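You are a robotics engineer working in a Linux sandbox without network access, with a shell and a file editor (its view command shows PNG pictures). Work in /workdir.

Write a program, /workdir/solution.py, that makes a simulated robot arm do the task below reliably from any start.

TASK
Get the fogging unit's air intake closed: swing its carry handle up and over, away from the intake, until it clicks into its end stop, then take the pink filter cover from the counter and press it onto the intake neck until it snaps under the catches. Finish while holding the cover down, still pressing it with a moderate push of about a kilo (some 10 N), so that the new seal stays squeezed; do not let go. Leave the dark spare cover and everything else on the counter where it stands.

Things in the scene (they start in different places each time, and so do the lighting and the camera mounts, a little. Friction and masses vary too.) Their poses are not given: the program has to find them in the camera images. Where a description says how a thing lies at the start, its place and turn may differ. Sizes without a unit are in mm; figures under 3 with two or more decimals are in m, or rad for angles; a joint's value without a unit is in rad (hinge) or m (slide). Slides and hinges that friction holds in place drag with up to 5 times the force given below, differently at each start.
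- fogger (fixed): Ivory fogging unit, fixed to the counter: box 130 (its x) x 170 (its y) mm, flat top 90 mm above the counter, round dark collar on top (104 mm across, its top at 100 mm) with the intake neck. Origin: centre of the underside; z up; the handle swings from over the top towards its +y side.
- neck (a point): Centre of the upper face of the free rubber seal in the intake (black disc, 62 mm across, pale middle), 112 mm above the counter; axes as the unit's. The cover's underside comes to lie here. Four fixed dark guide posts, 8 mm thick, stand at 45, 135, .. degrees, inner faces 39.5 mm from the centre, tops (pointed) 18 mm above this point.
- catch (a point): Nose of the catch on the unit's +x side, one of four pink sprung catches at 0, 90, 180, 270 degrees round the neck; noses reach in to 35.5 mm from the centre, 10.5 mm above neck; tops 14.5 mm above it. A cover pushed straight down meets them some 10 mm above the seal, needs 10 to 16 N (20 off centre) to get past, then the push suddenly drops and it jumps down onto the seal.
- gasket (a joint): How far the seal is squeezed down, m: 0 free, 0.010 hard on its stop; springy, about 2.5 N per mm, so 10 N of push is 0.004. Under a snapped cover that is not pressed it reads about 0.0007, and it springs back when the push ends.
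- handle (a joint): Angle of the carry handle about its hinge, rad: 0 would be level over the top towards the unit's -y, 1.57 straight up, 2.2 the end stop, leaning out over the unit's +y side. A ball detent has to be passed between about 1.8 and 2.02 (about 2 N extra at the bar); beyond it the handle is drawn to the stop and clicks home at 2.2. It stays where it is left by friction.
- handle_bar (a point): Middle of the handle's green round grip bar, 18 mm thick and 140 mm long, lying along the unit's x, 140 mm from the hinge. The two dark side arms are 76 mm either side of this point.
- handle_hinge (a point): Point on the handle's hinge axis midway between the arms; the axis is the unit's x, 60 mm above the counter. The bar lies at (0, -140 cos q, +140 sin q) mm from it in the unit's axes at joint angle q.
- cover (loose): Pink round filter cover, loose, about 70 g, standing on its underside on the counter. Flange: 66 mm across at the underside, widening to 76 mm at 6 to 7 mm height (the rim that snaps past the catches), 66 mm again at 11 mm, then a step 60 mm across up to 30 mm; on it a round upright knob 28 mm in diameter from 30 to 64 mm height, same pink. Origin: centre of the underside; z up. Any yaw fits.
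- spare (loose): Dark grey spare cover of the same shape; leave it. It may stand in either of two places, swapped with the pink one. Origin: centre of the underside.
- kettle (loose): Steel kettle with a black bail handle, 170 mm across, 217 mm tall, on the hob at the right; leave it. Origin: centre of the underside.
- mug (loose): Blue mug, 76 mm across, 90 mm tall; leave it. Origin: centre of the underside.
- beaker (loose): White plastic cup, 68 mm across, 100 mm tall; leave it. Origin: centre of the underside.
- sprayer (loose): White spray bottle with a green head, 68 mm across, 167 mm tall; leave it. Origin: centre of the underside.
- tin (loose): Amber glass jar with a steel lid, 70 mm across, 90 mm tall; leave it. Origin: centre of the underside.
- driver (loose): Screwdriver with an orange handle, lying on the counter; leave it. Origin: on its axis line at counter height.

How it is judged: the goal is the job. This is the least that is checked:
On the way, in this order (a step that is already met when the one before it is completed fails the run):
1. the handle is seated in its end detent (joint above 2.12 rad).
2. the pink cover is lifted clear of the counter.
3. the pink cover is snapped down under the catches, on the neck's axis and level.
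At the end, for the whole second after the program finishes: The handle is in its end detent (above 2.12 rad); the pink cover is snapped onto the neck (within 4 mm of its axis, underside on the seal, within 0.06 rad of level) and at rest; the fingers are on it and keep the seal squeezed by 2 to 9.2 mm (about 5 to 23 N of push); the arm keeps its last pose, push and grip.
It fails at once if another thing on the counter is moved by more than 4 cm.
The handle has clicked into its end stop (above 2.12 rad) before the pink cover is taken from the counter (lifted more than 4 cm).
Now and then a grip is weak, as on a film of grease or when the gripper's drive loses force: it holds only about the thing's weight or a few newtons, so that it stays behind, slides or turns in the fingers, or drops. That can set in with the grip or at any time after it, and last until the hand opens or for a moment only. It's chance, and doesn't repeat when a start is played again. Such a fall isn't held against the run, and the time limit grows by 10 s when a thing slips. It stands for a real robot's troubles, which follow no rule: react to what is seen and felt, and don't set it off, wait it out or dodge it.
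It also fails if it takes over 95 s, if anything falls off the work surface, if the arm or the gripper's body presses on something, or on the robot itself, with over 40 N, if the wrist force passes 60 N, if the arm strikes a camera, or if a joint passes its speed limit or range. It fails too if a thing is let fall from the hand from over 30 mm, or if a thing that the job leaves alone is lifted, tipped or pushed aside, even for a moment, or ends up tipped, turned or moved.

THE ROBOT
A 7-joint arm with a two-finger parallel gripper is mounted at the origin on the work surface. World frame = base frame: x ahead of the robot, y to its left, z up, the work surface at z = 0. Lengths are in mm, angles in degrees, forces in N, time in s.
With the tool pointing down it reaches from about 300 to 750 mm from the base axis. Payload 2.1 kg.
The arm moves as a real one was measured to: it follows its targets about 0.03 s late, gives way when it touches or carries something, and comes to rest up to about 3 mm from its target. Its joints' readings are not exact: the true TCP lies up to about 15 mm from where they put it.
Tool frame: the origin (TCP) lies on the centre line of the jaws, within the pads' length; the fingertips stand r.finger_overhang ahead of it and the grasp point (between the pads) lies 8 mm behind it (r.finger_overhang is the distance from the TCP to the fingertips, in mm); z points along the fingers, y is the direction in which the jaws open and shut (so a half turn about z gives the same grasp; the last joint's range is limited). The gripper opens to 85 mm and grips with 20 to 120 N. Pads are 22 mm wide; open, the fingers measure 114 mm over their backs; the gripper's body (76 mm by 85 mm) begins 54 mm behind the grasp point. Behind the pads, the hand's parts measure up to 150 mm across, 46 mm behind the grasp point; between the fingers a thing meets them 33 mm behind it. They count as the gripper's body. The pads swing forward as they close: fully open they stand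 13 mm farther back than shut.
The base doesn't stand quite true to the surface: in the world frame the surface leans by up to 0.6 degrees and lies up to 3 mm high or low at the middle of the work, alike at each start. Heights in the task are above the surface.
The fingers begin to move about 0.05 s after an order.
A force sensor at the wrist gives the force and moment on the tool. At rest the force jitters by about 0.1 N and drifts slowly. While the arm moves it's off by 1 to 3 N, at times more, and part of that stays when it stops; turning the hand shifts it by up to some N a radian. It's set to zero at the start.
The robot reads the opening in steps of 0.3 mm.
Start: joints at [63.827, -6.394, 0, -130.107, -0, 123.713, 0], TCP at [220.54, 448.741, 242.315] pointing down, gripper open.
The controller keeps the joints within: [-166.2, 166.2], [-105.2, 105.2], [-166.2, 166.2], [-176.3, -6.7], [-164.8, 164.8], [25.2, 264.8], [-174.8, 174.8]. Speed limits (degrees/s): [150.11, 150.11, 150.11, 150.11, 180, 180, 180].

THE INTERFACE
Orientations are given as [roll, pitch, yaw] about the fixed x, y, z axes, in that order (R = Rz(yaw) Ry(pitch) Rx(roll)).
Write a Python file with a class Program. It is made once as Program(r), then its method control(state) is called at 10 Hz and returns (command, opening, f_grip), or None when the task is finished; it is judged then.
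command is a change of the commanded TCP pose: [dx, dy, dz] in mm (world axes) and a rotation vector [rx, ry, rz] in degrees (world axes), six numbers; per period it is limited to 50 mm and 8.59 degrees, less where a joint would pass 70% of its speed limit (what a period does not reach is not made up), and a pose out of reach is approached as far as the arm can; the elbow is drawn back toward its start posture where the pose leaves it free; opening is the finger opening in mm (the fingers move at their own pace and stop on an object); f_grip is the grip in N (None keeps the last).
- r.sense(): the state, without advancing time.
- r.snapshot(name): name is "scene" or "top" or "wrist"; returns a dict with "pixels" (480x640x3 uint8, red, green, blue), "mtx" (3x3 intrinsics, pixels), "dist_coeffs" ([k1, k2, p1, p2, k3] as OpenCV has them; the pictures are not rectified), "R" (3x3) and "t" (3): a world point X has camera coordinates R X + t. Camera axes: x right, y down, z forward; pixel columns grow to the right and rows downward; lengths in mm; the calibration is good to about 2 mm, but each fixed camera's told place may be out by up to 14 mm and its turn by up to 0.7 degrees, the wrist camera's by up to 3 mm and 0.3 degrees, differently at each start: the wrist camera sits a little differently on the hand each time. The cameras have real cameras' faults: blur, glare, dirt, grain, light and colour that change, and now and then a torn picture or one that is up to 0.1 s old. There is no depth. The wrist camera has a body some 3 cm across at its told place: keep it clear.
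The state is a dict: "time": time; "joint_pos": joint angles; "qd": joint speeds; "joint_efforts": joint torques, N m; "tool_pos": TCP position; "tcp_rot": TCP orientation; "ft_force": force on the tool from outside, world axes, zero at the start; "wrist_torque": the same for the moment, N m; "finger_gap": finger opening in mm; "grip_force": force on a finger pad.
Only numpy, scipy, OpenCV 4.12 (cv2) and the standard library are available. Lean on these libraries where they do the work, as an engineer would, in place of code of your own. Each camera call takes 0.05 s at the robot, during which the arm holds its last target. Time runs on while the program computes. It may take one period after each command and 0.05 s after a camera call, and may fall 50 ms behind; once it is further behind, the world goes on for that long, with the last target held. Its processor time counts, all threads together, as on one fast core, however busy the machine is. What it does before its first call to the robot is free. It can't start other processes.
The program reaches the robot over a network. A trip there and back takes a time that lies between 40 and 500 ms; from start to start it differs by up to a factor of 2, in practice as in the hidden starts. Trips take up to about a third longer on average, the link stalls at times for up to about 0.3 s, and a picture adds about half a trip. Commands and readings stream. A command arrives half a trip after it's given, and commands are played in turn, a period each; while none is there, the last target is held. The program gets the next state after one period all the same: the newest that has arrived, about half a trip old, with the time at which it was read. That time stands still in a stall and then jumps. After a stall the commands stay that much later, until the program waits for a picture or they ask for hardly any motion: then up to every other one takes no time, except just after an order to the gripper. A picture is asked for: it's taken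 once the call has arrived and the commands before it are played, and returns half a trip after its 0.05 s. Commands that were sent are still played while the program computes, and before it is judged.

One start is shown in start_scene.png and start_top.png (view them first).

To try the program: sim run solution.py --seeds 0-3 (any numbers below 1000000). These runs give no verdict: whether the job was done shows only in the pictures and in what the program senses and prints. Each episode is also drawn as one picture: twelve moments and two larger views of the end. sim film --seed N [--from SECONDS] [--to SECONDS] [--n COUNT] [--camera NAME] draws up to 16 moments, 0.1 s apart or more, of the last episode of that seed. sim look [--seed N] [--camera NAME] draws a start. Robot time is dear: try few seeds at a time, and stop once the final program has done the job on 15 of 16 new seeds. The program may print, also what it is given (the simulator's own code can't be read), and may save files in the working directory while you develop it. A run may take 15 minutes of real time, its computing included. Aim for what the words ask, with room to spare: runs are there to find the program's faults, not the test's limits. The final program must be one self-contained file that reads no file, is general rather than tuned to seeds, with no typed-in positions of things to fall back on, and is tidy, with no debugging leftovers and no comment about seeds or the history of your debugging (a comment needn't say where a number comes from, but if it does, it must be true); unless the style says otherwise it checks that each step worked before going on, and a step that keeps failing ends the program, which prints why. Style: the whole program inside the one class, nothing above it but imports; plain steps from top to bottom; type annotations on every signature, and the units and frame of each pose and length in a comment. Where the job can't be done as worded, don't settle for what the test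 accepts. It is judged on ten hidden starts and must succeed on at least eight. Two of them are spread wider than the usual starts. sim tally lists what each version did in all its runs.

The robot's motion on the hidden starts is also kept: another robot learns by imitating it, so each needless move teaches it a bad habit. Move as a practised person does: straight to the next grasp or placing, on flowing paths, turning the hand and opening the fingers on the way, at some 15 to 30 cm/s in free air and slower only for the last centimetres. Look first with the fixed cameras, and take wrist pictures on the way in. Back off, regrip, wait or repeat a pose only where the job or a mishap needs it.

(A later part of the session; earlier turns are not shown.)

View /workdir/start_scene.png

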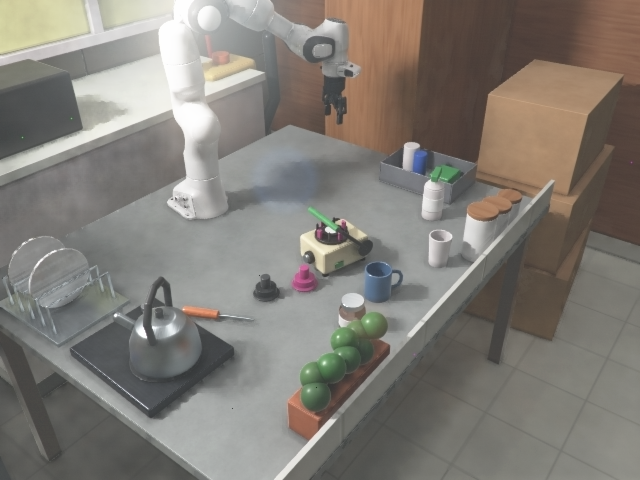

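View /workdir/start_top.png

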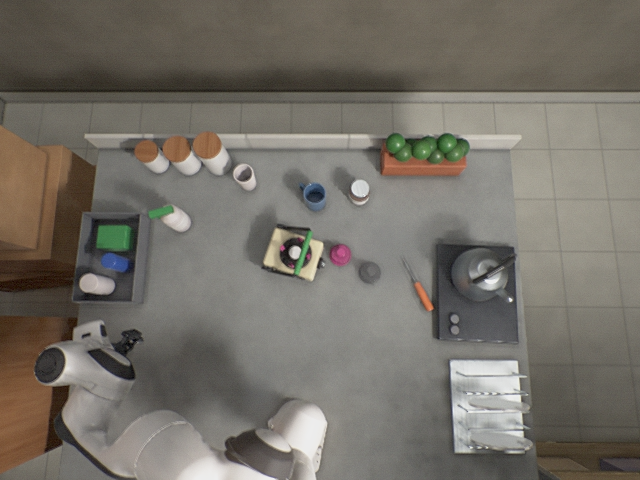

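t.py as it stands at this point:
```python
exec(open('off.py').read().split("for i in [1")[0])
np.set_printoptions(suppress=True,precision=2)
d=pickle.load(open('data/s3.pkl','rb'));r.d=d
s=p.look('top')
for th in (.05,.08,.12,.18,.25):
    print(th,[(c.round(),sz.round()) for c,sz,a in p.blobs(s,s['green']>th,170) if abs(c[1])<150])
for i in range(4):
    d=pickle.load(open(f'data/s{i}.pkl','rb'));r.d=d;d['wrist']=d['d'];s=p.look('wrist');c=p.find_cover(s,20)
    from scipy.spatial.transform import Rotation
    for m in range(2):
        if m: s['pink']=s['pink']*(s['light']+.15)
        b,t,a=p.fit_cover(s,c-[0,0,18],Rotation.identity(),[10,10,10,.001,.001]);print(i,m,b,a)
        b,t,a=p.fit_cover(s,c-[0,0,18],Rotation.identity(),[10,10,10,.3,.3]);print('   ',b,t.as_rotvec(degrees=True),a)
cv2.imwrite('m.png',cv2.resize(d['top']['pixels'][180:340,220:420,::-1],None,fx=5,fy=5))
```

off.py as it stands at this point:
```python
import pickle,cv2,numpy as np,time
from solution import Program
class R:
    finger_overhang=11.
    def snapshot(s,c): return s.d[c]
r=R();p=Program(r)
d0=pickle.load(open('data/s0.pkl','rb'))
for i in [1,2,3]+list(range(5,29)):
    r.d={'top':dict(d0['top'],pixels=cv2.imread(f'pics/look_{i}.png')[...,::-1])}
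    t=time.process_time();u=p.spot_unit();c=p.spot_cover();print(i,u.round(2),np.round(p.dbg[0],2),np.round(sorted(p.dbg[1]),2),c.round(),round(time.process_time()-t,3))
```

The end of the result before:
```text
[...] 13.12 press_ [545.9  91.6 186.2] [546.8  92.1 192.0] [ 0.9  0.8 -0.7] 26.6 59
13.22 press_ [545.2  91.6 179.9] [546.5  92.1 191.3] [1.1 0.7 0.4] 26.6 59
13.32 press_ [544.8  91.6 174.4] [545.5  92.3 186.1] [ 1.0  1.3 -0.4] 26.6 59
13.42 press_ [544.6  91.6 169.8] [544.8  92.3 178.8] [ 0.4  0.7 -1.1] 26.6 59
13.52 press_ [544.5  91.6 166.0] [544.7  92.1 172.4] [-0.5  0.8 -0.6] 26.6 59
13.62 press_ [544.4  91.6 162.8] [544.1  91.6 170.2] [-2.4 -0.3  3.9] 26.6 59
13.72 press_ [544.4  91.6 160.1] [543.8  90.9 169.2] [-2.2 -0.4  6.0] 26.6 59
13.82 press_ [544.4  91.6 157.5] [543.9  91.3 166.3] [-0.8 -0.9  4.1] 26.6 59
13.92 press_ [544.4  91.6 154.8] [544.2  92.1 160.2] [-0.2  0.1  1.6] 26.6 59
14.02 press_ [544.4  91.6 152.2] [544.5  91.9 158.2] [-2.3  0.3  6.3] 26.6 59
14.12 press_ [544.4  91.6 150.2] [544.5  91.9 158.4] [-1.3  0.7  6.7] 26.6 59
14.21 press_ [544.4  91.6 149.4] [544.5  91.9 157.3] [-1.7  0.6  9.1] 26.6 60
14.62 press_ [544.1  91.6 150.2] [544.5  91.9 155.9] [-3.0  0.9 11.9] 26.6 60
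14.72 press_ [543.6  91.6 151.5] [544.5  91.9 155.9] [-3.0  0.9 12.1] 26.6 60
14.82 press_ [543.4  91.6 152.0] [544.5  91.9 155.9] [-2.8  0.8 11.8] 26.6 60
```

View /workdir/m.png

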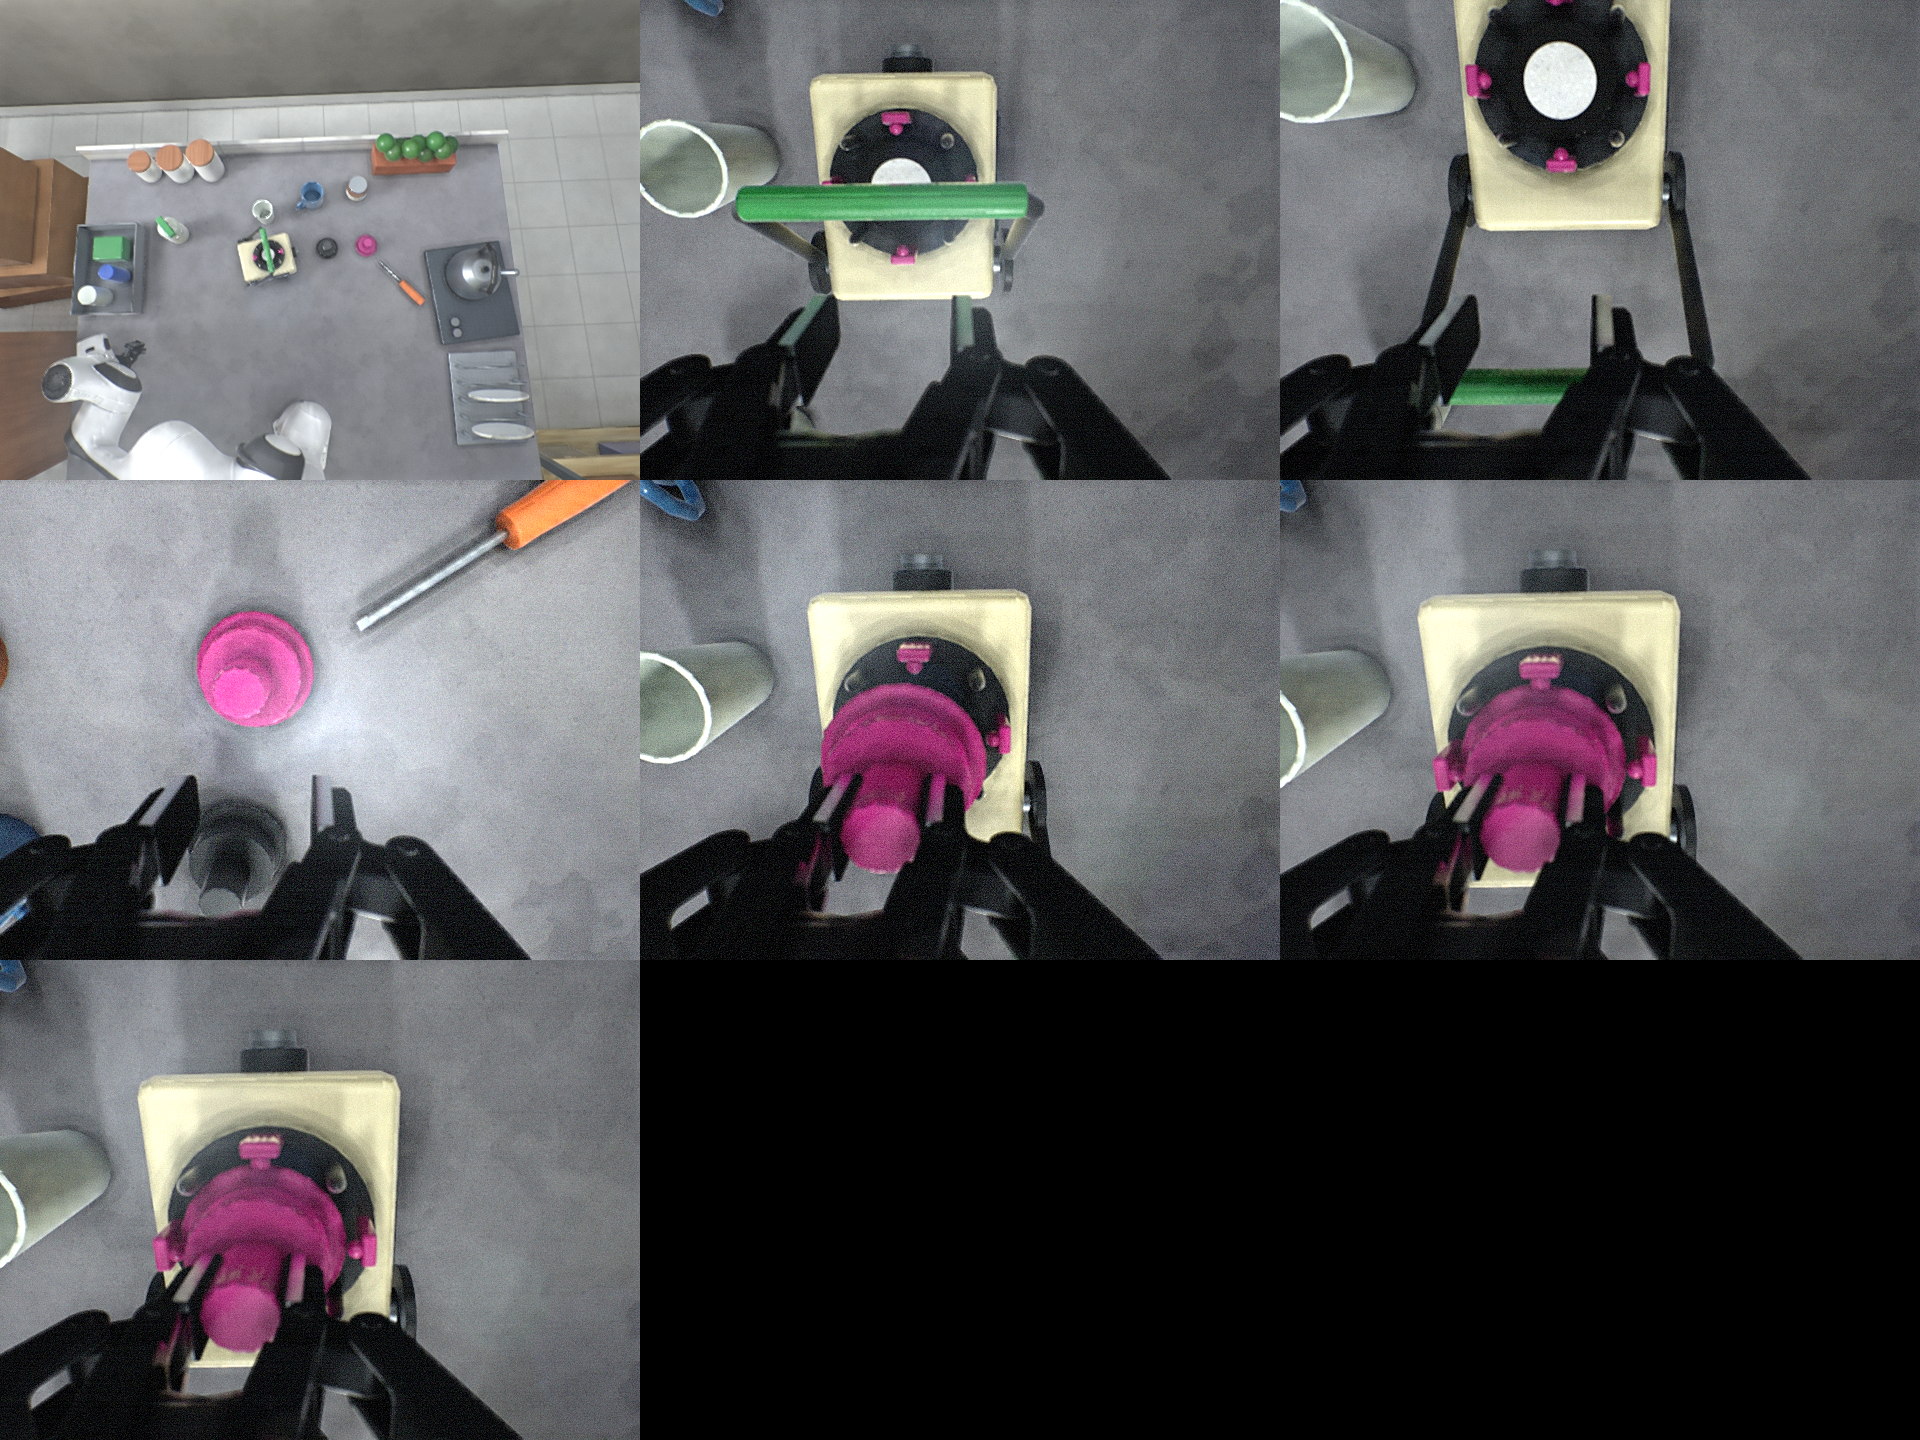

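```bash
cd /workdir; cat > t.py <<'E'
exec(open('off.py').read().split("for i in [1")[0])
import glob
np.set_printoptions(suppress=True,precision=2)
out=[]
for f in sorted(glob.glob('logs/*')):
    d=pickle.load(open(f,'rb'));p.unit=d['unit'];r.d={'wrist':d['shots'][2]};s=p.look('wrist')
    ys=np.arange(30,115,.25);xs=np.arange(60,90,.25);X,Y=np.meshgrid(xs,ys)
    o=[p.sample(s,'light',p.in_unit(np.c_[sg*X.ravel(),Y.ravel(),np.full(X.size,60)])).reshape(X.shape) for sg in(-1,1)]
    o=np.hstack([o[0][:,::-1],o[1]]);o=cv2.cvtColor(np.clip(np.sqrt(o.clip(0))*230,0,255).astype(np.uint8),cv2.COLOR_GRAY2BGR);o[160,::3]=(0,0,255);out.append(o)
    L=[(st['tool_pos'],st['ft_force']) for st,_,n in d['log'] if n.startswith('swing')]
    from scipy.spatial.transform import Rotation as Ro
    Rr=Ro.from_rotvec([0,0,-p.unit[3]]);a=np.array([[*Rr.apply(t-p.unit[:3])[1:],Rr.apply(F)[1]] for t,F in L]);i=a[:,0].argmax();print(a[i-6:i+2].T.round(1))
cv2.imwrite('m.png',np.hstack(out))
E
python3 t.py
```

View /workdir/m.png

```text
[[103.9 110.3 116.6 122.7 128.6 130.9 130.9 130.7]
 [185.2 182.2 178.6 175.3 171.8 169.2 169.1 169.4]
 [ -2.9  -3.1  -2.1  -2.2  -2.1  -6.2  -6.2  -2.1]]
[[103.1 110.6 116.6 122.7 128.  131.1 131.3 131.1]
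 [186.5 183.1 179.8 175.9 172.4 170.2 170.  170.2]
 [ -2.5  -2.1  -1.8  -1.4  -0.2  -0.3  -0.3   1.1]]
[[104.2 110.5 117.4 123.4 128.2 130.4 130.5 130.2]
 [186.4 183.3 178.7 174.9 171.9 170.4 170.3 170.9]
 [ -4.7  -4.4  -3.4  -3.5  -2.7  -2.6  -2.1   0.2]]
[[103.8 110.6 116.9 122.9 128.1 132.1 132.8 132.7]
 [185.2 181.6 177.9 174.6 171.5 168.4 167.7 167.8]
 [ -4.2  -3.4  -3.3  -2.7  -2.3  -1.8  -1.8  -0.8]]
[[104.7 112.1 118.5 124.5 129.7 132.5 132.9 132.7]
 [186.  182.  178.2 174.7 171.4 169.2 168.9 169.1]
 [ -4.   -2.6  -2.3  -2.3  -2.   -1.6  -1.    0.3]]
```

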